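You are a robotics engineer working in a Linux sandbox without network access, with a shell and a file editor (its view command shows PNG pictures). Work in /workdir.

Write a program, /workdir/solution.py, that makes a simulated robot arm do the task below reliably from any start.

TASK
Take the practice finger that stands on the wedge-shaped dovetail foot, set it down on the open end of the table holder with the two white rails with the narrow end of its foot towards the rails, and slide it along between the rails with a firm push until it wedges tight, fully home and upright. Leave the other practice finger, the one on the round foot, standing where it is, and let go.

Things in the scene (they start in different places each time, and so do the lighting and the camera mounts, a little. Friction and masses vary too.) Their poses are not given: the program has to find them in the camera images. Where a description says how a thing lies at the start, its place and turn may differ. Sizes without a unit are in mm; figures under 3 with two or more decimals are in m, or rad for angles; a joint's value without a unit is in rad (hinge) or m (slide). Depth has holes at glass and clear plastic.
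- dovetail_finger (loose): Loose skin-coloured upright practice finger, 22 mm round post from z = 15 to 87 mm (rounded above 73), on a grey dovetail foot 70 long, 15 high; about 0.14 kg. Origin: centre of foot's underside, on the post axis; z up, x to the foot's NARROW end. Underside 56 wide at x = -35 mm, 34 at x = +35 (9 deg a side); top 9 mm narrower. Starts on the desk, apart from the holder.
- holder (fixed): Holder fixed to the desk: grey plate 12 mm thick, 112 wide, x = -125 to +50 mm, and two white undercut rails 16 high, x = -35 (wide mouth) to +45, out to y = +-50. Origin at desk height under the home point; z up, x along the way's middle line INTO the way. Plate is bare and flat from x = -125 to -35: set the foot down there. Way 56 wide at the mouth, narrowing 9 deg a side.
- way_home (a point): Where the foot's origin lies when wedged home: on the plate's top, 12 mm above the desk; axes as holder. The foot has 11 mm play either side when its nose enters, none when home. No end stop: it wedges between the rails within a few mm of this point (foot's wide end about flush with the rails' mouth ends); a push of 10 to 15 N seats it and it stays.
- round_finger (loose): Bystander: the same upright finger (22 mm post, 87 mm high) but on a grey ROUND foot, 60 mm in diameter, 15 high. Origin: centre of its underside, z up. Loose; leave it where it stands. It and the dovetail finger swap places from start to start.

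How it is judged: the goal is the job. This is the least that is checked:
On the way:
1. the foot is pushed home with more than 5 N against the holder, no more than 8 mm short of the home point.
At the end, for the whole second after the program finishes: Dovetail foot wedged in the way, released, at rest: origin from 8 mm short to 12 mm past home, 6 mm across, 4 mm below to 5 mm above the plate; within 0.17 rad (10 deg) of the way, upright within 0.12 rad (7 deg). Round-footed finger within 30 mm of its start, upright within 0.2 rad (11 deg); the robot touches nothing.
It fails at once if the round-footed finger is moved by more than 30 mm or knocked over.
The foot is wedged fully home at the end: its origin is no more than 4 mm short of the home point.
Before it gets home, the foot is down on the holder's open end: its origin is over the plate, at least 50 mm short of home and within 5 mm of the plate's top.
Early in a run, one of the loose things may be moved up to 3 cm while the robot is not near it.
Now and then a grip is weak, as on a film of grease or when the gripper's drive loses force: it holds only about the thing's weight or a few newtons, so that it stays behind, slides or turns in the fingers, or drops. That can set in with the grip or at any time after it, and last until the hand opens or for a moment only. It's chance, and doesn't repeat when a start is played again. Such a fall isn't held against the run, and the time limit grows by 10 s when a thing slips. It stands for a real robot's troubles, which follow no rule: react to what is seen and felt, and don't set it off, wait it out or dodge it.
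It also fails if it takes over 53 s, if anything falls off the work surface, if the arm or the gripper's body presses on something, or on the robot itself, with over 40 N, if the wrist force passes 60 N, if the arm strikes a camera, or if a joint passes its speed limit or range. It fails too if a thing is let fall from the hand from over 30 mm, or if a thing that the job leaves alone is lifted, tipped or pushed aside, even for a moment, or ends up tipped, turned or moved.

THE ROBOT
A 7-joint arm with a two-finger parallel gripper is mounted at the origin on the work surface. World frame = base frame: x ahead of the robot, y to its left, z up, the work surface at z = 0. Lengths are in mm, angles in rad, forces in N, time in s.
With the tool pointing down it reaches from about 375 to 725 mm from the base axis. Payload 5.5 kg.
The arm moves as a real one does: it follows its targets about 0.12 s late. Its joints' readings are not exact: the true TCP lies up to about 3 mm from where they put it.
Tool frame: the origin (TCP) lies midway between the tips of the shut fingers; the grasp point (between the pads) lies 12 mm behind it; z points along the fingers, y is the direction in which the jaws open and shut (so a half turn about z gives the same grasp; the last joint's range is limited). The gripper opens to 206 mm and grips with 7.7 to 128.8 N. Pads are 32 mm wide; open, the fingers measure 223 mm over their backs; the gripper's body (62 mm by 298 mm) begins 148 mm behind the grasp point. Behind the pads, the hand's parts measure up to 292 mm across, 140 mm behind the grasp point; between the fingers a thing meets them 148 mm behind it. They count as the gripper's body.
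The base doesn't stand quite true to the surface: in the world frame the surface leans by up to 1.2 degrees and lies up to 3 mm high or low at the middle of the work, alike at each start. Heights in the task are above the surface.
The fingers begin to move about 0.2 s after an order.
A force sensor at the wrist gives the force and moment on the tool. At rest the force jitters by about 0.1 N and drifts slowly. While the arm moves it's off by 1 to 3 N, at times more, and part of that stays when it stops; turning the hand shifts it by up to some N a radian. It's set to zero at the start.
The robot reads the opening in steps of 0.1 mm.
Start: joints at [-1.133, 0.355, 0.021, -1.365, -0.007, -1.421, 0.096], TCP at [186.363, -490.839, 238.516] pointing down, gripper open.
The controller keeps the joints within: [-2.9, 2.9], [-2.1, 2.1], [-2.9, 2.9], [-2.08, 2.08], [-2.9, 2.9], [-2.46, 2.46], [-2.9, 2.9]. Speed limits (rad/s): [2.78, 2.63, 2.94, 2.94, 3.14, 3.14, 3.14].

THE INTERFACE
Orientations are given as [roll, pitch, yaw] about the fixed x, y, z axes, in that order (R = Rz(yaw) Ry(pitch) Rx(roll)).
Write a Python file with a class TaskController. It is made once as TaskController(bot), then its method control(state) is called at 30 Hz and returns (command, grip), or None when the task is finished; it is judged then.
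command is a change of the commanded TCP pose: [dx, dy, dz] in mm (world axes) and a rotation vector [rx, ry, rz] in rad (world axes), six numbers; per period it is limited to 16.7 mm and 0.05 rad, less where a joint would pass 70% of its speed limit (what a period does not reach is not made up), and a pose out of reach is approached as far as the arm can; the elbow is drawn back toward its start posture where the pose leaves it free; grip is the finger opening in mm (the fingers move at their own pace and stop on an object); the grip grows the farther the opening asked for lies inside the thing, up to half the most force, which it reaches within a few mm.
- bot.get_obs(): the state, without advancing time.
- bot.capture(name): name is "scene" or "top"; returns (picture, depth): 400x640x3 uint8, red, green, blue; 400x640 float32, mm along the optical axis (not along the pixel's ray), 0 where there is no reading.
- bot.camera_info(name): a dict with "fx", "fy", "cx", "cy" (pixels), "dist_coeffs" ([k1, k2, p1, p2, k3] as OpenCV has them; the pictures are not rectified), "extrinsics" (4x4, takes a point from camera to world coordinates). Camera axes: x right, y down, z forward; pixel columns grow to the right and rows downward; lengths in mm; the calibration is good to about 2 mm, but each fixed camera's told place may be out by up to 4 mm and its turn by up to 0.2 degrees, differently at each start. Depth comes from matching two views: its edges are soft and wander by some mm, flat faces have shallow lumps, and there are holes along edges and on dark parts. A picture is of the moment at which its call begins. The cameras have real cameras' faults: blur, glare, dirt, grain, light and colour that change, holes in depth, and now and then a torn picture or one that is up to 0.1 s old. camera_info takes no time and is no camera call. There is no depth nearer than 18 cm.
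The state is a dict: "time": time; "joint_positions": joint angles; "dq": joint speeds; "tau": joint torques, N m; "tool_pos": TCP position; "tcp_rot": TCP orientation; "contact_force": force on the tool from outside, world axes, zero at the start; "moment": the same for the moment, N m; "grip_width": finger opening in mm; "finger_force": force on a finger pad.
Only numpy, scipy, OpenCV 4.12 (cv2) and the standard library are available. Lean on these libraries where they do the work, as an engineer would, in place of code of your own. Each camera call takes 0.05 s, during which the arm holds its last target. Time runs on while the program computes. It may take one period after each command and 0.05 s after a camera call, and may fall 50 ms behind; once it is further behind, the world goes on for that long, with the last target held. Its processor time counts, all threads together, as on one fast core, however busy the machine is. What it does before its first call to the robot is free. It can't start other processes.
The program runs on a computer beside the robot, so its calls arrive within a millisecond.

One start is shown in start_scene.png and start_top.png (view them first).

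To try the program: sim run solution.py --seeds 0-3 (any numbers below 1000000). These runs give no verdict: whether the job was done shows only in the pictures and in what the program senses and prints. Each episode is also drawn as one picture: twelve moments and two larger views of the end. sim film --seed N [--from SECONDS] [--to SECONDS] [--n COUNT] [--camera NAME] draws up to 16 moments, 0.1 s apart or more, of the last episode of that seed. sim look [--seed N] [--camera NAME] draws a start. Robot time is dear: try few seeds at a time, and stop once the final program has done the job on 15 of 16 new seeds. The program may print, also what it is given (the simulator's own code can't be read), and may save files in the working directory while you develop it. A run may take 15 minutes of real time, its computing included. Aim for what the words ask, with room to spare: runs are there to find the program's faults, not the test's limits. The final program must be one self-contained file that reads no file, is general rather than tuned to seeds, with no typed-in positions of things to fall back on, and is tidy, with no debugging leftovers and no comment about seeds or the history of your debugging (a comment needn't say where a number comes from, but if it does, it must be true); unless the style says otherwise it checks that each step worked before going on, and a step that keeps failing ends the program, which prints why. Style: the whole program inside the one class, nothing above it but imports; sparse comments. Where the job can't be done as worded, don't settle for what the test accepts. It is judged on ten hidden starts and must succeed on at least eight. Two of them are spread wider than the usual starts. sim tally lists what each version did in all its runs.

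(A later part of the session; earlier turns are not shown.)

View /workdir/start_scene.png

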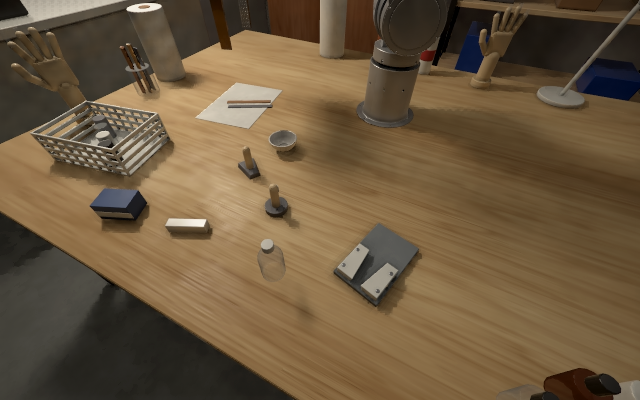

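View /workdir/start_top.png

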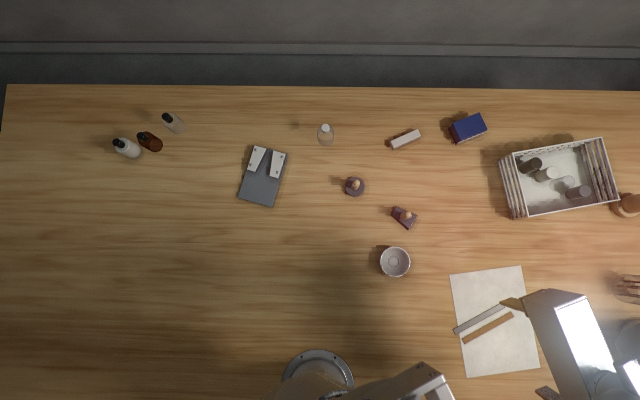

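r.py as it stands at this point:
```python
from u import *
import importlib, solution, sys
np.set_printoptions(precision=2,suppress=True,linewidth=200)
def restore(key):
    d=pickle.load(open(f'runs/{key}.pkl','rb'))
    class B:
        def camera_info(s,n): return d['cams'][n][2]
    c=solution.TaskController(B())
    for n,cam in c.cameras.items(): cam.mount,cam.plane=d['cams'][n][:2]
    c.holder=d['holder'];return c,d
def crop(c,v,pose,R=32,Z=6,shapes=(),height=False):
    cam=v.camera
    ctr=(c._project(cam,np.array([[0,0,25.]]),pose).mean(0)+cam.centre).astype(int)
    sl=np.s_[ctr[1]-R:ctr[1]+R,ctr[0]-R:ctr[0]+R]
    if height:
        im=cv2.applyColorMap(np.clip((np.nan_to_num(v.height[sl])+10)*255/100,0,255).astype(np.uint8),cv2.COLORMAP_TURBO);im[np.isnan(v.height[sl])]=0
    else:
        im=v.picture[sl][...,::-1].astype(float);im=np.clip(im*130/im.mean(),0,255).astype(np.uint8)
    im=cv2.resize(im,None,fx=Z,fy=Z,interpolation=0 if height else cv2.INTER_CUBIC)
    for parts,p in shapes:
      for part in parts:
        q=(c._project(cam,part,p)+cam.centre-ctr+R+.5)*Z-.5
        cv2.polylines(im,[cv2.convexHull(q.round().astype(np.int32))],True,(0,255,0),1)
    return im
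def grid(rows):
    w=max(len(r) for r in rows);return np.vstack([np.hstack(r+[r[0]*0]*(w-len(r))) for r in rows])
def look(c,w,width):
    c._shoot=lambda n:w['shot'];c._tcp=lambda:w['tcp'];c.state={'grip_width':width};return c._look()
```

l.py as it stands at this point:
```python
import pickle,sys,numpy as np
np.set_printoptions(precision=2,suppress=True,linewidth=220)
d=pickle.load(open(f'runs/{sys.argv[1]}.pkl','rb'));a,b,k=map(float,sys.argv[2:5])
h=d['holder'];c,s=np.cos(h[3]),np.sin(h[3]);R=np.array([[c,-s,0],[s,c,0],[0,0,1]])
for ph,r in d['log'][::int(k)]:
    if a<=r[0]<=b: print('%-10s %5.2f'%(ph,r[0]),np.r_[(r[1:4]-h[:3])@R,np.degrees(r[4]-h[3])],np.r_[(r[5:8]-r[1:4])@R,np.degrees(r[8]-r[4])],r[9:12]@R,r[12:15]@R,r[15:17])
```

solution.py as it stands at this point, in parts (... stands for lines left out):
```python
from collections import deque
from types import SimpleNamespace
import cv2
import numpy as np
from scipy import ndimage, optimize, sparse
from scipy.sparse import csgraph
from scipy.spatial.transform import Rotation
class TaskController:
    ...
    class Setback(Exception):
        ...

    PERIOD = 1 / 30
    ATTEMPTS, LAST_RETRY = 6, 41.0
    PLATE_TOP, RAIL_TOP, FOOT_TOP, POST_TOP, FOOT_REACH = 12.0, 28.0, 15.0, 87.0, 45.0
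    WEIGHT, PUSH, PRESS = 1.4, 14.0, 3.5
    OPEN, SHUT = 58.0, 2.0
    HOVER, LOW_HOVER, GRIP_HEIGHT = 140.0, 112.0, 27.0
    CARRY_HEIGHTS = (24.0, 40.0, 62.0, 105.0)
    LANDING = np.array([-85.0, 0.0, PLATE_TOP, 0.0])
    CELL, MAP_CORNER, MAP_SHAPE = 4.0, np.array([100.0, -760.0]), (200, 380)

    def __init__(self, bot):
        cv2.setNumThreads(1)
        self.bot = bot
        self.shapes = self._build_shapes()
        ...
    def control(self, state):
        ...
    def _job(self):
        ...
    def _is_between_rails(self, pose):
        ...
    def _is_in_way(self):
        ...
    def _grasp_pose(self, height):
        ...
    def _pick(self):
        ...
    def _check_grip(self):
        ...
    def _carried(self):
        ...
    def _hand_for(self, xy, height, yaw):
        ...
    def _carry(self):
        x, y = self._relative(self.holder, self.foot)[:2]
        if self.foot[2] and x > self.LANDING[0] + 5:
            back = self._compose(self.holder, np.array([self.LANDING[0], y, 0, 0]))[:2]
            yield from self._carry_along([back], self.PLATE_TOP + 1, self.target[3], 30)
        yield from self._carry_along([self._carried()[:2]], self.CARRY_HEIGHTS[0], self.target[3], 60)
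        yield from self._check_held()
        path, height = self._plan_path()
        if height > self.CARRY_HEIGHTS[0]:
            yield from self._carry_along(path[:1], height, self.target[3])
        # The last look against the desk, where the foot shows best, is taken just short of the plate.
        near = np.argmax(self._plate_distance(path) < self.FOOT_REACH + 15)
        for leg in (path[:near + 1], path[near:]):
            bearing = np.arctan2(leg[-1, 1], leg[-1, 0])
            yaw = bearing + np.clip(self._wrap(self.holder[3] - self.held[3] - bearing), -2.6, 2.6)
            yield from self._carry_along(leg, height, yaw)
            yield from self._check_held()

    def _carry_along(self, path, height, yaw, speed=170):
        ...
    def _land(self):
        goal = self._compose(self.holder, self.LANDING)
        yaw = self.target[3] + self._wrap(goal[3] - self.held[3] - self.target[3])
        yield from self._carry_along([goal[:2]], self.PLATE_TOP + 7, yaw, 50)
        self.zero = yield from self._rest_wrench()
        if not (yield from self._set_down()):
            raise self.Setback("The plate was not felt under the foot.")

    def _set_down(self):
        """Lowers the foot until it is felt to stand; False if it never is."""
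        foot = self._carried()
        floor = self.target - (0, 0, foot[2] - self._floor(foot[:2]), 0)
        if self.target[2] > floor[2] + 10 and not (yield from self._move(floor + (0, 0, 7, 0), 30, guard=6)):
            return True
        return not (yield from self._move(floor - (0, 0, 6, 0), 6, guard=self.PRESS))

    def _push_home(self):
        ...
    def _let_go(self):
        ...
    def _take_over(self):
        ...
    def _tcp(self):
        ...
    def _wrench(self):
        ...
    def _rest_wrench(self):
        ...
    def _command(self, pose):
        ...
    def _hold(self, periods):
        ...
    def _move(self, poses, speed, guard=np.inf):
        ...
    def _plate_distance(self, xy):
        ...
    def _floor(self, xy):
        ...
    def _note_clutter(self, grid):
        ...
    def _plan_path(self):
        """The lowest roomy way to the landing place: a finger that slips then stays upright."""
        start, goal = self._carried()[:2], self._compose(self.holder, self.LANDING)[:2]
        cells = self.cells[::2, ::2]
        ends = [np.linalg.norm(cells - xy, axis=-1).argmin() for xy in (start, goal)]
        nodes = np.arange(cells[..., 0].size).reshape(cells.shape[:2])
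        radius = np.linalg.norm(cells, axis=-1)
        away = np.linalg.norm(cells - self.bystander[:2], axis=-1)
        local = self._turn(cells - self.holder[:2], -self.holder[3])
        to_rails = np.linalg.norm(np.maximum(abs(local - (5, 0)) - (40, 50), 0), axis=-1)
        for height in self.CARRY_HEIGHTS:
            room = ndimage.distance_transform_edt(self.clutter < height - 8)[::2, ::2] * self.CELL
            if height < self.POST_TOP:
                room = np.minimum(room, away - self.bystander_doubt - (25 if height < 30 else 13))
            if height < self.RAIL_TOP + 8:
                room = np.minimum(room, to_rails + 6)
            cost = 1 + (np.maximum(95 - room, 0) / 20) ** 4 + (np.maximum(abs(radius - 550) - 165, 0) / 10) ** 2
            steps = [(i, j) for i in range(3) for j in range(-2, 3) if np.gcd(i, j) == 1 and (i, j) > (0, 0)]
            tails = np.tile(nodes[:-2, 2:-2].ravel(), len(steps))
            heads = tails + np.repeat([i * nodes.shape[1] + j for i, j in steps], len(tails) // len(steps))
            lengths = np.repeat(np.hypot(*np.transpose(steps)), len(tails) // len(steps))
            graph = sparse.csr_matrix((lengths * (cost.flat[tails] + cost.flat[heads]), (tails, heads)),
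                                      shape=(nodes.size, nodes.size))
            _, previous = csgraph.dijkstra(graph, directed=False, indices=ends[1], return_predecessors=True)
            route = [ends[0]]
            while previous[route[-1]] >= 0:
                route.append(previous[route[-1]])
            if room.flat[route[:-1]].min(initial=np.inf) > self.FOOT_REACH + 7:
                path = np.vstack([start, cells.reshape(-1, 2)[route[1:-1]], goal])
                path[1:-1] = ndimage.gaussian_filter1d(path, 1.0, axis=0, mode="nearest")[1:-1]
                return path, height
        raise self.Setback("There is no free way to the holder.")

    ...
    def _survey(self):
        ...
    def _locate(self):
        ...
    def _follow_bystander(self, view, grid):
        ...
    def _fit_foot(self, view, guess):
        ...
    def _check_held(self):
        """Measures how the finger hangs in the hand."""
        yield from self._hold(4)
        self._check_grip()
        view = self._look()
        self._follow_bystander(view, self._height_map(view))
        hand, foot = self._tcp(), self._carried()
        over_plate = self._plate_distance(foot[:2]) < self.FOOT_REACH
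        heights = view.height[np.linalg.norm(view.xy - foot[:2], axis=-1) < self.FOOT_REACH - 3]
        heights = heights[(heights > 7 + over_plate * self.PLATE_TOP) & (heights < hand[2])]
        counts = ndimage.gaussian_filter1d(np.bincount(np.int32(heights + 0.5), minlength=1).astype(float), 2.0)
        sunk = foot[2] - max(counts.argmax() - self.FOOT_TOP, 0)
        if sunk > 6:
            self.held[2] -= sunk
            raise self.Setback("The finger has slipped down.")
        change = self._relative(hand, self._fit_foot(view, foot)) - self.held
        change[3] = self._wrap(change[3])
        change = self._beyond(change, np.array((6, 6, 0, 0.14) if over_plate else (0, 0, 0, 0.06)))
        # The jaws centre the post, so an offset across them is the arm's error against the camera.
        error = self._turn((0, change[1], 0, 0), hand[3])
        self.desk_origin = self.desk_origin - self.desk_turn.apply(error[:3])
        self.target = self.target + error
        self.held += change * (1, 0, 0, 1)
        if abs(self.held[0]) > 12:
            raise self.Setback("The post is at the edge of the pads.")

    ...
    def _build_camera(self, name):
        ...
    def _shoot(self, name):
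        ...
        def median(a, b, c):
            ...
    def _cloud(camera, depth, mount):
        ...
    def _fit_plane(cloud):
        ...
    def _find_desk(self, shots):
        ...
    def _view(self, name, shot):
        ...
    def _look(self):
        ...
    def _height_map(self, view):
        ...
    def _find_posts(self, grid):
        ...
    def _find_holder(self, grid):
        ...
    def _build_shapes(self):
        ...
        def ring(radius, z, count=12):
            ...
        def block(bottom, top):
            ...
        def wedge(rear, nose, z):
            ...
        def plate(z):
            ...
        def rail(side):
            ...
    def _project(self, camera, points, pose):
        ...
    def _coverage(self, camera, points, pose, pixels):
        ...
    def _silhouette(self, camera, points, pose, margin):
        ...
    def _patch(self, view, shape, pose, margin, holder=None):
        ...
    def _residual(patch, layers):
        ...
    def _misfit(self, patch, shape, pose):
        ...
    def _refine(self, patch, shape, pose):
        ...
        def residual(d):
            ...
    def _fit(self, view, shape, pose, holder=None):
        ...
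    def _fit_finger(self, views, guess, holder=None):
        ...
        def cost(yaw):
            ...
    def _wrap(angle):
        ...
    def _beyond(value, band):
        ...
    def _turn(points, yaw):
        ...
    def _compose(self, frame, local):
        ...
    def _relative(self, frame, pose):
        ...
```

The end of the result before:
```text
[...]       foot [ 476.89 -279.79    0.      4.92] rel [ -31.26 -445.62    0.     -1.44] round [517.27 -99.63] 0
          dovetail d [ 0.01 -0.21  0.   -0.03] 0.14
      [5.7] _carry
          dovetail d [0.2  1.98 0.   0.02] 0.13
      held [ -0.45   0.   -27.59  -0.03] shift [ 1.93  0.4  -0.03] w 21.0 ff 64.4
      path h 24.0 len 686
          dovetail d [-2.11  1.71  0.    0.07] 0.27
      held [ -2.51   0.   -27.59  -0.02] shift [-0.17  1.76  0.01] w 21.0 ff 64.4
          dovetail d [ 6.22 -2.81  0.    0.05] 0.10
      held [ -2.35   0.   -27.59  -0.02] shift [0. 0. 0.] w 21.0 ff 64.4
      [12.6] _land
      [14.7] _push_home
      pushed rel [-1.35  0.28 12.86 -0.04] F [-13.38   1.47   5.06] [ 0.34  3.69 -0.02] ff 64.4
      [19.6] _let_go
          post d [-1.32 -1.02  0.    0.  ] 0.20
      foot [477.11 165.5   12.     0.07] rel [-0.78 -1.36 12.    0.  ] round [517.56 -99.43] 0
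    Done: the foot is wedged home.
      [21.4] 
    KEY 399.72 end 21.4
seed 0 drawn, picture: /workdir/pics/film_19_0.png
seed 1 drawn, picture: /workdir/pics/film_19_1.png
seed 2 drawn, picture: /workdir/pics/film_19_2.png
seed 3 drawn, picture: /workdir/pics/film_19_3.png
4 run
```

```bash
cd /workdir; cat > rep.py <<'E'
from r import *
big=[];maps=[]
for k in sys.argv[1:]:
    c,d=restore(k)
    L=np.array([r for _,r in d['log']]);ph=np.array([p for p,_ in d['log']])
    dF=np.linalg.norm(L[:,9:12],axis=1)
    print(k,{str(p):round(dF[ph==p].max(),1) for p in dict.fromkeys(ph)},'q7',L[:,-1].min().round(2),L[:,-1].max().round(2),'track',np.linalg.norm(L[-1,1:4]-L[-1,5:8]).round(1))
    im=d['views'][-1]['shot'][0]
    X,Y=np.meshgrid(np.arange(-60,60,1/3),np.arange(-55,55,1/3),indexing='ij')
    cam=c.cameras['scene'];q=(c._project(cam,np.c_[X.ravel(),Y.ravel(),np.full(X.size,27.5)],c.holder)+cam.centre).astype(np.float32).reshape(*X.shape,2)
    o=cv2.remap(im[...,::-1],q[...,0],q[...,1],cv2.INTER_LANCZOS4).astype(float);o=np.clip(o*130/o.mean(),0,255).astype(np.uint8)
    for x in(-35,35,45):
        for a,b in((0,40),(150,180),(290,330)):cv2.line(o,(a,int((x+60)*3)),(b,int((x+60)*3)),(0,255,0),1)
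    cv2.putText(o,k,(5,20),0,.6,(255,255,255))
    m=cv2.applyColorMap(np.clip(d['clutter']*2.5,0,255).astype(np.uint8),cv2.COLORMAP_TURBO);m=cv2.resize(m,None,fx=2,fy=2,interpolation=0)
    px=lambda p:np.int32((np.array(p)[...,:2]-c.MAP_CORNER)[...,::-1]/2)
    cv2.circle(m,px(d['bystander']),15,(0,0,255),1);cv2.circle(m,px(d['bystander']),5,(0,0,255),-1)
    for part in c.shapes['holder'][1:]: cv2.polylines(m,[cv2.convexHull(px(c._turn(part,c.holder[3])+c.holder[:3]))],True,(255,255,255))
    for p in L[ph=='_carry'][::8]: cv2.circle(m,px(p[1:3]),22,(0,200,0),1)
    big.append(np.hstack([o,m[::-1,::-1][20:380,170:640]]))
cv2.imwrite('t.png',grid([big[i:i+2] for i in range(0,len(big),2)]))
E
python3 rep.py 391.43 376.72 386.44 399.72; python3 l.py 399.72 14.3 15.3 1 | cut -c1-130
```

View /workdir/t.png

```text
391.43 {'_move': np.float64(9.1), '_pick': np.float64(8.9), '_carry': np.float64(8.9), '_land': np.float64(10.7), '_push_home': np.float64(19.1), '_let_go': np.float64(22.9), '': np.float64(3.4)} q7 -1.85 0.51 track 1.6
376.72 {'_move': np.float64(8.0), '_pick': np.float64(5.0), '_carry': np.float64(6.4), '_land': np.float64(20.6), '_push_home': np.float64(27.4), '_let_go': np.float64(13.0), '': np.float64(3.5)} q7 -0.39 0.24 track 0.9
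386.44 {'_move': np.float64(2.7), '_pick': np.float64(3.4), '_carry': np.float64(4.2), '_land': np.float64(4.7), '_push_home': np.float64(15.6), '_let_go': np.float64(16.1), '': np.float64(1.3)} q7 0.1 2.19 track 0.5
399.72 {'_move': np.float64(3.4), '_pick': np.float64(10.2), '_carry': np.float64(5.6), '_land': np.float64(26.4), '_push_home': np.float64(36.7), '_let_go': np.float64(15.4), '': np.float64(1.1)} q7 0.1 0.97 track 1.0
_land      14.32 [-82.2   -0.19  42.59   1.14] [-0.46  0.23 -1.4  -0.  ] [-1.12  0.21 -1.79] [-0.04 -0.01 -0.  ] [21.02 64.39]
_land      14.36 [-82.17  -0.17  42.4    1.14] [-0.49  0.22 -1.41 -0.  ] [-1.1   0.14 -1.72] [-0.03 -0.01 -0.  ] [21.02 64.39]
_land      14.39 [-82.14  -0.16  42.22   1.14] [-0.51  0.21 -1.42 -0.  ] [-1.16 -0.02 -1.65] [-0.02 -0.01 -0.01] [21.02 64.39]
_land      14.43 [-82.11  -0.15  42.03   1.14] [-0.54  0.2  -1.43 -0.  ] [-0.81 -0.01 -1.76] [-0.03 -0.02 -0.01] [21.02 64.39]
_land      14.46 [-82.08  -0.14  41.84   1.14] [-0.57  0.18 -1.45 -0.  ] [-0.99  0.05 -1.79] [-0.04 -0.03 -0.01] [21.02 64.39]
_land      14.49 [-82.09  -0.14  41.63   1.14] [-0.56  0.18 -1.44 -0.  ] [-0.87  0.27 -1.77] [-0.02 -0.01 -0.  ] [21.02 64.39]
_land      14.53 [-82.16  -0.17  41.4    1.14] [-0.49  0.22 -1.41 -0.  ] [-0.95  0.38 -1.89] [-0.02 -0.03 -0.01] [21.02 64.39]
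_land      14.56 [-82.28  -0.22  41.16   1.14] [-0.38  0.27 -1.36  0.  ] [-1.19  0.05 -2.04] [-0.03 -0.   -0.  ] [21.02 64.39]
_land      14.59 [-82.41  -0.27  40.91   1.14] [-0.25  0.32 -1.31  0.  ] [-1.39  0.19 -1.7 ] [-0.03  0.01 -0.  ] [21.02 64.39]
_land      14.62 [-82.5   -0.32  40.67   1.14] [-0.15  0.37 -1.27  0.  ] [-1.39  0.02 -1.92] [-0.02  0.   -0.01] [21.02 64.39]
_land      14.66 [-82.57  -0.35  40.44   1.14] [-0.08  0.4  -1.25  0.  ] [-1.57  0.1  -1.88] [-0.03  0.    0.  ] [21.02 64.39]
_land      14.69 [-82.57  -0.34  40.32   1.14] [-0.04  0.02  0.3   0.  ] [-4.73  2.27 25.91] [0.47 1.06 0.01] [21.02 64.39]
_push_home 14.72 [-82.58  -0.36  40.28   1.14] [ 1.    0.09  0.43 -0.  ] [-4.02  3.75 36.24] [ 0.95  0.88 -0.01] [21.02 64.4 ]
_push_home 14.76 [-82.59  -0.36  40.29   1.15] [ 2.19  0.17  0.52 -0.01] [-2.27  4.28 29.95] [ 1.1   0.37 -0.03] [21.02 64.4 ]
_push_home 14.79 [-82.6   -0.39  40.31   1.16] [ 3.65  0.3   0.6  -0.03] [ 0.54  6.12 23.67] [ 1.65 -0.46 -0.05] [21.02 64.39]
_push_home 14.82 [-82.6   -0.43  40.33   1.17] [ 4.96  0.44  0.68 -0.03] [-0.91  5.14 18.28] [ 1.48 -0.08 -0.03] [21.02 64.4 ]
_push_home 14.86 [-82.45  -0.4   40.33   1.19] [ 5.47  0.4   0.79 -0.06] [-8.    0.04 19.48] [-0.06  1.8  -0.  ] [21.02 64.4 ]
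_push_home 14.89 [-81.84  -0.27  40.32   1.23] [ 5.49  0.26  0.9  -0.1 ] [-8.29 -1.37 23.84] [-0.6   1.94  0.01] [21.02 64.4 ]
_push_home 14.93 [-81.1   -0.07  40.32   1.28] [ 5.45  0.03  1.   -0.14] [-7.55 -2.11 21.82] [-0.7   1.79  0.02] [21.02 64.4 ]
_push_home 14.96 [-80.19   0.25  40.35   1.32] [ 5.48 -0.3   1.07 -0.19] [-4.89 -1.09 12.2 ] [-0.55  1.1   0.01] [21.02 64.39]
_push_home 14.99 [-79.07   0.71  40.36   1.37] [ 5.45 -0.76  1.1  -0.24] [-3.26 -0.99  6.41] [-0.42  0.72  0.  ] [21.02 64.39]
_push_home 15.03 [-77.96   1.17  40.37   1.42] [ 5.46 -1.24  1.12 -0.29] [-3.02 -1.09  4.93] [-0.34  0.63  0.  ] [21.02 64.39]
_push_home 15.06 [-77.03   1.51  40.38   1.47] [ 5.65 -1.58  1.15 -0.34] [-3.01 -0.76  4.73] [-0.24  0.64  0.  ] [21.02 64.39]
_push_home 15.09 [-76.19   1.69  40.38   1.51] [ 5.95 -1.76  1.16 -0.37] [-2.81 -0.48  3.65] [-0.15  0.6  -0.02] [21.02 64.39]
_push_home 15.12 [-75.33   1.75  40.39   1.53] [ 6.29 -1.81  1.16 -0.39] [-2.11 -0.26  2.65] [-0.08  0.46 -0.01] [21.02 64.39]
_push_home 15.16 [-74.43   1.66  40.42   1.53] [ 6.66 -1.73  1.11 -0.4 ] [-1.36  0.15 -0.34] [ 0.    0.13 -0.  ] [21.02 64.39]
_push_home 15.19 [-73.41   1.47  40.51   1.51] [ 6.95 -1.54  0.99 -0.38] [-0.9  -0.03 -1.55] [-0.03  0.01 -0.  ] [21.02 64.39]
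_push_home 15.22 [-72.26   1.26  40.64   1.47] [ 7.02 -1.33  0.83 -0.33] [-1.79  0.09 -1.54] [-0.01  0.04  0.01] [21.02 64.39]
_push_home 15.26 [-70.89   1.    40.8    1.41] [ 6.89 -1.06  0.63 -0.27] [-1.77  0.37 -1.84] [-0.    0.03 -0.  ] [21.02 64.39]
_push_home 15.29 [-69.3    0.66  41.01   1.35] [ 6.54 -0.73  0.39 -0.21] [-1.66 -0.19 -1.57] [-0.02  0.01  0.01] [21.02 64.39]
```

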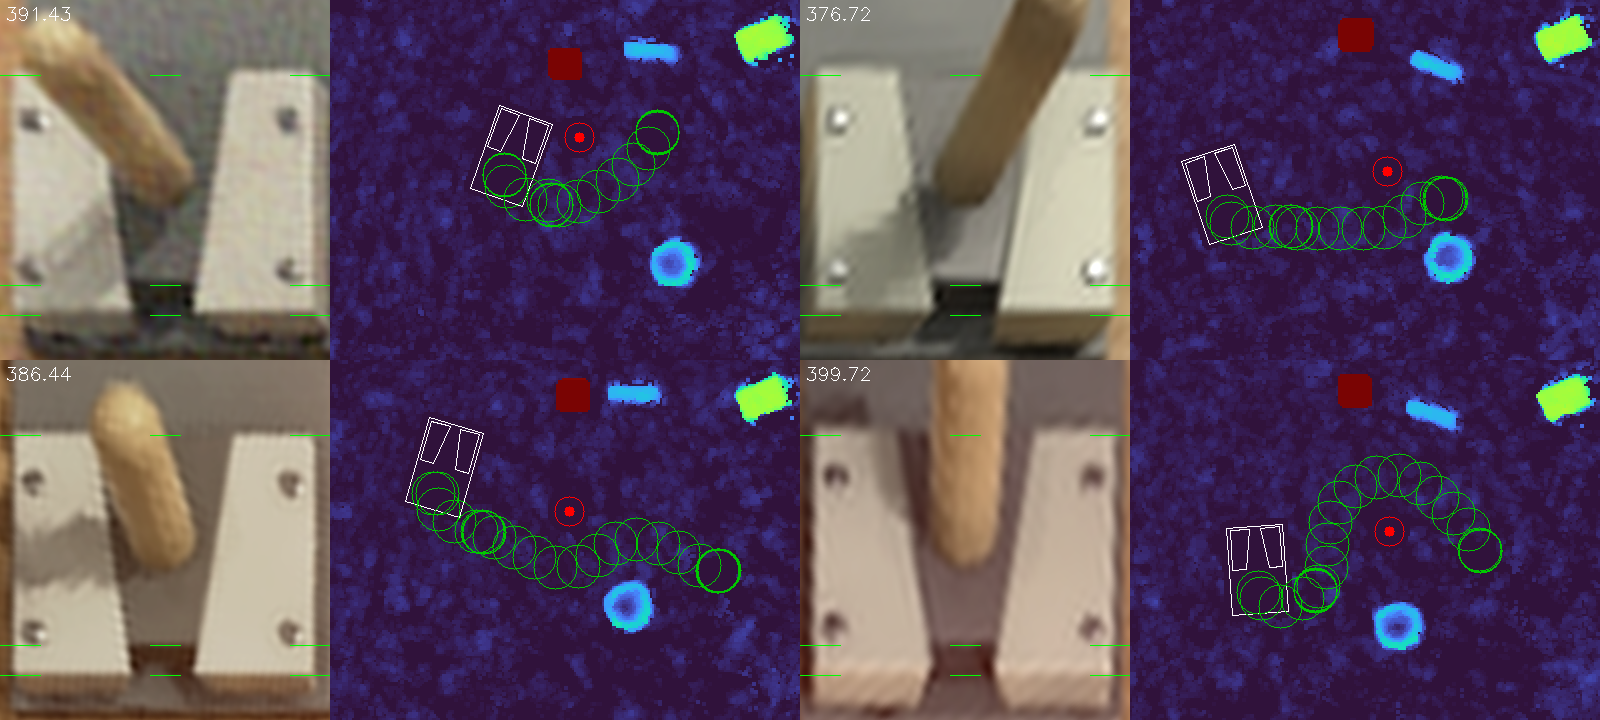

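```bash
cd /workdir; python3 - <<'E'
from r import *
from scipy import ndimage as nd
c,d=restore('386.44');p=d['paths'][0][0]
room=nd.distance_transform_edt(d['clutter']<16)*4
i=np.round((p-c.MAP_CORNER)/4).astype(int)
print(np.c_[p,room[i[:,0],i[:,1]],np.linalg.norm(p-d['bystander'][:2],axis=1)-25][10:34])
L=np.array([r for ph,r in d['log'] if ph=='_carry']);i=np.round((L[:,1:3]-c.MAP_CORNER)/4).astype(int);print(room[i[:,0],i[:,1]].min())
print(d['clutter'][60:90:2,140:170:2].round().astype(int))
E
```

```text
[[ 499.96 -208.04   88.81  135.14]
 [ 500.   -200.     88.09  127.63]
 [ 500.   -192.     88.    120.21]
 [ 499.96 -183.96   88.    112.85]
 [ 499.49 -175.5    88.    105.36]
 [ 497.09 -165.13   84.38   97.25]
 [ 491.49 -151.96   82.46   88.97]
 [ 483.96 -138.37   78.79   82.94]
 [ 476.   -125.63   78.79   79.78]
 [ 468.   -112.     77.67   78.28]
 [ 460.04  -98.41   79.2    79.17]
 [ 452.51  -86.1    82.07   82.29]
 [ 446.91  -74.44   87.73   85.38]
 [ 444.51  -64.47   93.38   86.75]
 [ 444.04  -56.04   99.36   87.05]
 [ 444.04  -47.96  105.6    87.48]
 [ 444.51  -39.49  112.07   88.09]
 [ 446.91  -29.09  124.26   87.93]
 [ 452.51  -15.49  136.53   86.96]
 [ 460.04    0.04  154.35   87.23]
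 [ 468.     16.    172.19   90.06]
 [ 476.     32.    190.03   95.49]
 [ 484.     48.    207.88  103.22]
 [ 492.     64.    225.74  112.84]]
75.47184905645283
[[28 21 16 14 16 21 31 24  0  1  1  3  3  1  1]
 [25 18 12  8 11 16 23 25 12  0  1  3  3  1  1]
 [20 12  7  6  6 11 15 24 22  1  1  2  1  1  2]
 [16  9  7  5  3  7 10 21 21  2  1  1  1  1  2]
 [17 12  7  6  6  9 13 24 21  5  1  1  1  1  0]
 [17 15  9  9 10 14 20 24 21  4  1  2  2  0  0]
 [18 16 13 13 13 16 28 22 16  0  1  1  2  2  0]
 [21 17 22 17 26 26 26 15  2  1  2  2  3  1  0]
 [26 26 25 26 25 27 15  3  2  1  2  2  1  0  0]
 [12 21 20 18 12  4  3  2  2  1  2  1  1  2  0]
 [ 4  4  0  1  1  1  3  2  2  1  1  1  1  2  0]
 [ 2  0  0  1  1  2  2  2  2  1  1  1  1  1  2]
 [ 3  1  1  1  2  3  3  2  1  1  1  2  2  1  1]
 [ 4  1  0  2  2  3  3  2  0  0  1  2  2  2  2]
 [ 3  1  2  3  3  3  3  1  0  0  0  2  2  2  2]]
```

```bash
cd /workdir; python3 - <<'E'
s=open('solution.py').read()
def rep(a,b):
    global s
    assert s.count(a)==1,a
    s=s.replace(a,b)
rep("    CARRY_HEIGHTS = (24.0, 40.0, 62.0, 105.0)\n","""    LIFT = 24.0
    # Carrying heights, each with the mapped height it may pass over: depth reads thin rims too low.
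    LEVELS = ((LIFT, 15), (36.0, 15), (62.0, 36), (105.0, 70))
""")
s=s.replace("self.CARRY_HEIGHTS[0]","self.LIFT")
rep("for height in self.CARRY_HEIGHTS:","for height, passable in self.LEVELS:")
rep("self.clutter < height - 8","self.clutter < passable")
rep("self.PLATE_TOP + 7, yaw, 50)","self.PLATE_TOP + 5, yaw, 50)")
rep('''            raise self.Setback("The plate was not felt under the foot.")
''','''            raise self.Setback("The plate was not felt under the foot.")
        yield from self._hold(5)
''')
rep("floor - (0, 0, 6, 0), 6, guard","floor - (0, 0, 5, 0), 4, guard")
rep("floor + (0, 0, 7, 0), 30","floor + (0, 0, 5, 0), 30")
rep('''        if sunk > 6:
            self.held[2] -= sunk
            raise self.Setback("The finger has slipped down.")
        change = self._relative(hand, self._fit_foot(view, foot)) - self.held
''','''        if sunk > 6:
            self.held[2] -= sunk
            raise self.Setback("The finger has slipped down.")
        self.held[2] -= max(sunk - 3, 0)
        change = self._relative(hand, self._fit_foot(view, self._carried())) - self.held
''')
open('solution.py','w').write(s)
E
cat > fault_tail.py <<'E'

Dbg = TaskController
class TaskController(Dbg):
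    fault=0; started=None
    def control(s, st):
        kind=FAULTS[s.key]
        st=dict(st)
        if s.fault==1: st['grip_width']=min(st['grip_width'],21.0) if s.held is not None else st['grip_width']
        r=super().control(st)
        if r is None: return r
        if s.fault==0 and s.held is not None:
            f=s._carried(); pd=s._plate_distance(f[:2]); x=s._relative(s.holder,f)[0]
            if {'grip':True,'leg1':f[2]>20 and pd<150,'blip':f[2]>20 and pd<150,'edge':pd<52 and s.phase=='_carry','edge2':pd<30,'land':s.phase=='_land','push':s.phase=='_push_home' and x>-45,'yaw':True}[kind]:
                s.fault=1; s.started=st['time']; print('  FAULT',kind,st['time'])
                if kind=='yaw': s.held[3]+=0.35; s.fault=2
        if s.fault==1:
            if s.held is None or (kind=='blip' and st['time']>s.started+0.09): s.fault=2
            else: r=(r[0],23.0)
        return r
E
cat > gf.sh <<'E'
(cat solution.py dbg_tail.py; echo "FAULTS=$2"; cat fault_tail.py) > dev.py; sim run dev.py --seeds $1
E
sh gf.sh 0-3 "{'391.43':'grip','376.72':'leg1','386.44':'edge','399.72':'push'}" | grep -v "holder d\|finger 0"
```

```text
seed 0: ran (30.42 s, 0.42 s of it while the program computed)
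  peaks (forces smoothed over 0.04 s; joint_speed as a share of its limit): {'wrist_N': 17.38, 'joint_speed': 0.45}
  printed:
      holder [583.12  45.33   0.    -0.34] foot [ 589.82 -217.05    0.      1.61] round [584.31 -78.36]
      [0.0] _move
      foot [ 589.84 -217.69    0.      1.59] rel [  93.91 -245.78    0.      1.93] round [584.29 -78.64] 0
      [3.4] _pick
      foot [ 592.75 -234.09    0.      1.6 ] rel [ 102.11 -260.28    0.      1.94] round [584.22 -78.56] 0
      foot [ 592.68 -234.08    0.      1.61] rel [ 102.03 -260.28    0.      1.95] round [584.32 -78.65] 0
          dovetail d [-0.95  0.33  0.   -0.  ] 0.15
      [7.9] _carry
      FAULT grip 7.9167
    8.9 s: The finger has slipped down.
      [8.9] _let_go
      foot [ 594.25 -233.91    0.      1.62] rel [ 103.46 -259.6     0.      1.96] round [584.25 -78.63] 0
      [10.7] _pick
      foot [ 594.16 -234.04    0.      1.61] rel [ 103.42 -259.76    0.      1.95] round [584.3  -78.64] 0
          dovetail d [-0.24  0.18  0.    0.01] 0.17
      [14.2] _carry
          dovetail d [ 0.64 -2.38  0.    0.  ] 0.31
      held [  0.76   0.   -27.42   0.01] shift [ 2.37  0.11 -0.04] w 21.0 ff 64.4
      path h 24.0 len 395
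          dovetail d [-6.75  0.96  0.    0.05] 0.28
      held [ -5.99   0.   -27.42   0.01] shift [0.3  0.84 0.  ] w 21.0 ff 64.4
          dovetail d [2.64 3.76 0.   0.04] 0.15
      held [ -5.99   0.   -27.42   0.01] shift [0. 0. 0.] w 21.0 ff 64.4
      [19.7] _land
      [22.4] _push_home
      pushed rel [-1.44 -1.23 11.63 -0.01] F [-13.08  -0.68   8.45] [0.88 3.38 0.  ] ff 64.4
      [27.2] _let_go
          post d [-2.99 -2.88  0.    0.  ] 0.13
      foot [580.51  44.77  12.    -0.34] rel [-2.27 -1.39 12.    0.  ] round [584.07 -78.64] 0
    Done: the foot is wedged home.
      [29.0] 
    KEY 391.43 end 29.0
seed 1: ran (41.17 s, 0.28 s of it while the program computed)
  peaks (forces smoothed over 0.04 s; joint_speed as a share of its limit): {'wrist_N': 25.45, 'joint_speed': 0.22}
  printed:
      holder [506.87 247.55   0.     0.32] foot [ 462.71 -211.98    0.      0.06] round [518.41 -94.53]
      [0.0] _move
      foot [ 461.35 -212.08    0.      0.05] rel [-187.33 -422.18    0.     -0.27] round [517.65 -94.81] 0
      [2.2] _pick
      foot [ 461.37 -211.94    0.      0.05] rel [-187.27 -422.06    0.     -0.27] round [517.66 -94.8 ] 0
          dovetail d [-0.12 -0.19  0.    0.01] 0.17
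      [5.7] _carry
    6.7 s: The finger has slipped down.
      [6.7] _let_go
      foot [ 460.78 -208.78    0.      0.09] rel [-186.83 -418.87    0.     -0.22] round [517.69 -94.78] 0
      [8.5] _pick
      foot [ 460.83 -208.88    0.      0.1 ] rel [-186.82 -418.98    0.     -0.22] round [517.59 -94.76] 0
          dovetail d [ 0.01 -0.53  0.    0.03] 0.18
      [12.0] _carry
          dovetail d [-2.99  3.66  0.    0.02] 0.30
      held [ -3.59   0.   -28.02   0.03] shift [-0.35  3.57  0.03] w 21.0 ff 64.4
      path h 24.0 len 459
      FAULT leg1 14.85
    15.8 s: The finger has slipped down.
      [15.8] _let_go
      foot [404.35  97.03   0.     0.49] rel [-144.55 -110.79    0.      0.17] round [517.9  -94.56] 0
      [17.7] _pick
      foot [404.42  96.97   0.     0.49] rel [-144.49 -110.86    0.      0.17] round [517.88 -94.54] 0
          dovetail d [ 0.03 -0.65  0.    0.02] 0.24
      [21.1] _carry
    21.3 s: The foot met something while it was carried.
      [21.3] _let_go
      foot [406.72  98.26   0.     0.5 ] rel [-141.91 -110.36    0.      0.18] round [517.86 -94.61] 0
      [23.1] _pick
      foot [406.74  98.21   0.     0.49] rel [-141.91 -110.42    0.      0.17] round [517.8  -94.62] 0
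          dovetail d [-0.24 -0.68  0.    0.03] 0.22
      [26.6] _carry
          dovetail d [-0.33  1.96  0.   -0.1 ] 0.28
      held [ -0.65   0.   -27.48  -0.01] shift [-0.92  1.72  0.03] w 21.0 ff 64.4
      path h 24.0 len 134
          dovetail d [ 0.45 -0.06  0.   -0.05] 0.26
      held [ -0.21   0.   -27.48  -0.01] shift [ 0.02 -0.07 -0.  ] w 21.0 ff 64.4
          dovetail d [ 3.69 -2.67  0.    0.02] 0.11
      held [ -0.21   0.   -27.48  -0.01] shift [0. 0. 0.] w 21.0 ff 64.4
      [30.4] _land
      [33.0] _push_home
      pushed rel [-0.74 -0.71 11.6  -0.02] F [-13.39  -0.31   4.37] [-1.29  3.21  0.02] ff 64.4
      [37.9] _let_go
          post d [-5.52  1.86  0.    0.  ] 0.06
      foot [504.27 247.42  12.     0.32] rel [-2.51  0.69 12.    0.  ] round [517.7  -94.68] 0
    Done: the foot is wedged home.
      [39.7] 
    KEY 376.72 end 39.7
seed 2: ran (21.24 s, 0.44 s of it while the program computed)
  peaks (forces smoothed over 0.04 s; joint_speed as a share of its limit): {'wrist_N': 2.96, 'joint_speed': 0.52}
  printed:
      holder [680.78 180.72   0.    -0.28] foot [ 422.13 -368.8     0.      3.47] round [555.15 -58.64]
      [0.1] _move
      foot [ 437.61 -356.83    0.      3.49] rel [ -84.48 -583.91    0.     -2.52] round [555.83 -57.79] 0
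      [2.6] _pick
      foot [ 437.54 -356.92    0.      3.48] rel [ -84.53 -584.02    0.     -2.52] round [555.9 -58. ] 0
          dovetail d [0.21 0.43 0.   0.01] 0.18
      [6.2] _carry
          dovetail d [ 0.88 -3.32  0.    0.01] 0.23
      held [  1.09  -0.   -27.41   0.01] shift [-1.11  3.12  0.04] w 21.0 ff 58.1
      path h 24.0 len 648
          dovetail d [3.35 0.71 0.   0.01] 0.36
      held [  4.43   0.   -27.41   0.01] shift [0.21 0.7  0.  ] w 21.0 ff 58.1
      FAULT edge 11.725
    13.0 s: The finger has slipped down.
      [13.0] _let_go
          post d [-1.74 -3.07  0.    0.  ] 0.62
          post d [-17.17   1.05   0.     0.  ] 0.64
    14.8 s: The dovetail finger is not seen standing.
          post d [-0.21 -1.99  0.    0.  ] 0.63
          post d [-17.12   1.04   0.     0.  ] 0.64
    15.7 s: The dovetail finger is not seen standing.
          post d [ 0.35 -3.12  0.    0.  ] 0.62
          post d [-17.19   1.05   0.     0.  ] 0.64
    16.5 s: The dovetail finger is not seen standing.
          post d [-0.53 -1.91  0.    0.  ] 0.62
          post d [-17.21   1.02   0.     0.  ] 0.64
    17.4 s: The dovetail finger is not seen standing.
          post d [ 1.89 -1.59  0.    0.  ] 0.62
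          post d [-17.15   1.05   0.     0.  ] 0.64
    18.2 s: The dovetail finger is not seen standing.
          post d [-2.44 -3.7   0.    0.  ] 0.63
          post d [-17.2    1.05   0.     0.  ] 0.65
    19.1 s: The dovetail finger is not seen standing.
    Stopped: the foot was not seen home after 6 attempts.
      [19.9] 
    KEY 386.44 end 19.9
seed 3: ran (38.84 s, 0.29 s of it while the program computed)
  peaks (forces smoothed over 0.04 s; joint_speed as a share of its limit): {'wrist_N': 18.87, 'joint_speed': 0.33}
  printed:
      holder [477.79 166.92   0.     0.07] foot [ 456.84 -271.88    0.      4.93] round [ 517.85 -100.12]
      [0.0] _move
      foot [ 456.29 -271.53    0.      4.93] rel [ -51.25 -435.97    0.     -1.43] round [517.35 -99.62] 0
      [2.1] _pick
      foot [ 476.94 -279.75    0.      4.92] rel [ -31.2  -445.57    0.     -1.44] round [517.46 -99.51] 0
      foot [ 477.02 -279.74    0.      4.91] rel [ -31.12 -445.57    0.     -1.44] round [517.34 -99.5 ] 0
          dovetail d [ 0.11 -0.12  0.   -0.01] 0.12
      [6.6] _carry
    6.7 s: The foot met something while it was carried.
      [6.7] _let_go
      foot [ 481.46 -280.57    0.      4.92] rel [ -26.75 -446.7     0.     -1.43] round [517.42 -99.57] 0
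      [8.5] _pick
      foot [ 481.51 -280.46    0.      4.92] rel [ -26.69 -446.59    0.     -1.43] round [517.3  -99.51] 0
          dovetail d [ 0.   -0.38  0.   -0.02] 0.13
      [11.9] _carry
          dovetail d [1.25 0.47 0.   0.01] 0.18
      held [  0.95   0.   -27.51  -0.02] shift [ 0.43  0.09 -0.01] w 21.0 ff 64.4
      path h 24.0 len 684
          dovetail d [-1.83  1.86  0.    0.06] 0.26
      held [ -0.83   0.   -27.51  -0.02] shift [-0.17  1.9   0.01] w 21.0 ff 64.4
          dovetail d [ 0.32 -2.73  0.    0.01] 0.11
      held [ -0.83   0.   -27.51  -0.02] shift [0. 0. 0.] w 21.0 ff 64.4
      [18.9] _land
      [21.4] _push_home
      FAULT push 22.5917
      pushed rel [11.02 -0.76 10.35 -0.  ] F [-0.03  0.45  0.88] [0.01 0.01 0.01] ff 0.0
    26.0 s: The fingers slid along the post in the push.
      [26.0] _let_go
          post d [0.77 0.02 0.   0.  ] 0.29
      foot [443.03 162.07  12.     0.07] rel [-35.01  -2.47  12.     0.  ] round [517.45 -99.45] 0
      [27.8] _pick
          post d [ 0.26 -1.68  0.    0.  ] 0.27
      foot [443.15 162.17  12.     0.07] rel [-34.88  -2.38  12.     0.  ] round [517.41 -99.44] 0
      [32.0] _push_home
      pushed rel [-2.28  0.19 11.78 -0.02] F [-13.34   1.01   4.19] [0.15 3.56 0.03] ff 64.4
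      [35.6] _let_go
          post d [-2.02  0.08  0.    0.  ] 0.21
      foot [477.03 165.5   12.     0.07] rel [-0.86 -1.36 12.    0.  ] round [517.58 -99.46] 0
    Done: the foot is wedged home.
      [37.4] 
    KEY 399.72 end 37.4
seed 0 drawn, picture: /workdir/pics/film_23_0.png
seed 1 drawn, picture: /workdir/pics/film_23_1.png
seed 2 drawn, picture: /workdir/pics/film_23_2.png
seed 3 drawn, picture: /workdir/pics/film_23_3.png
4 run
```

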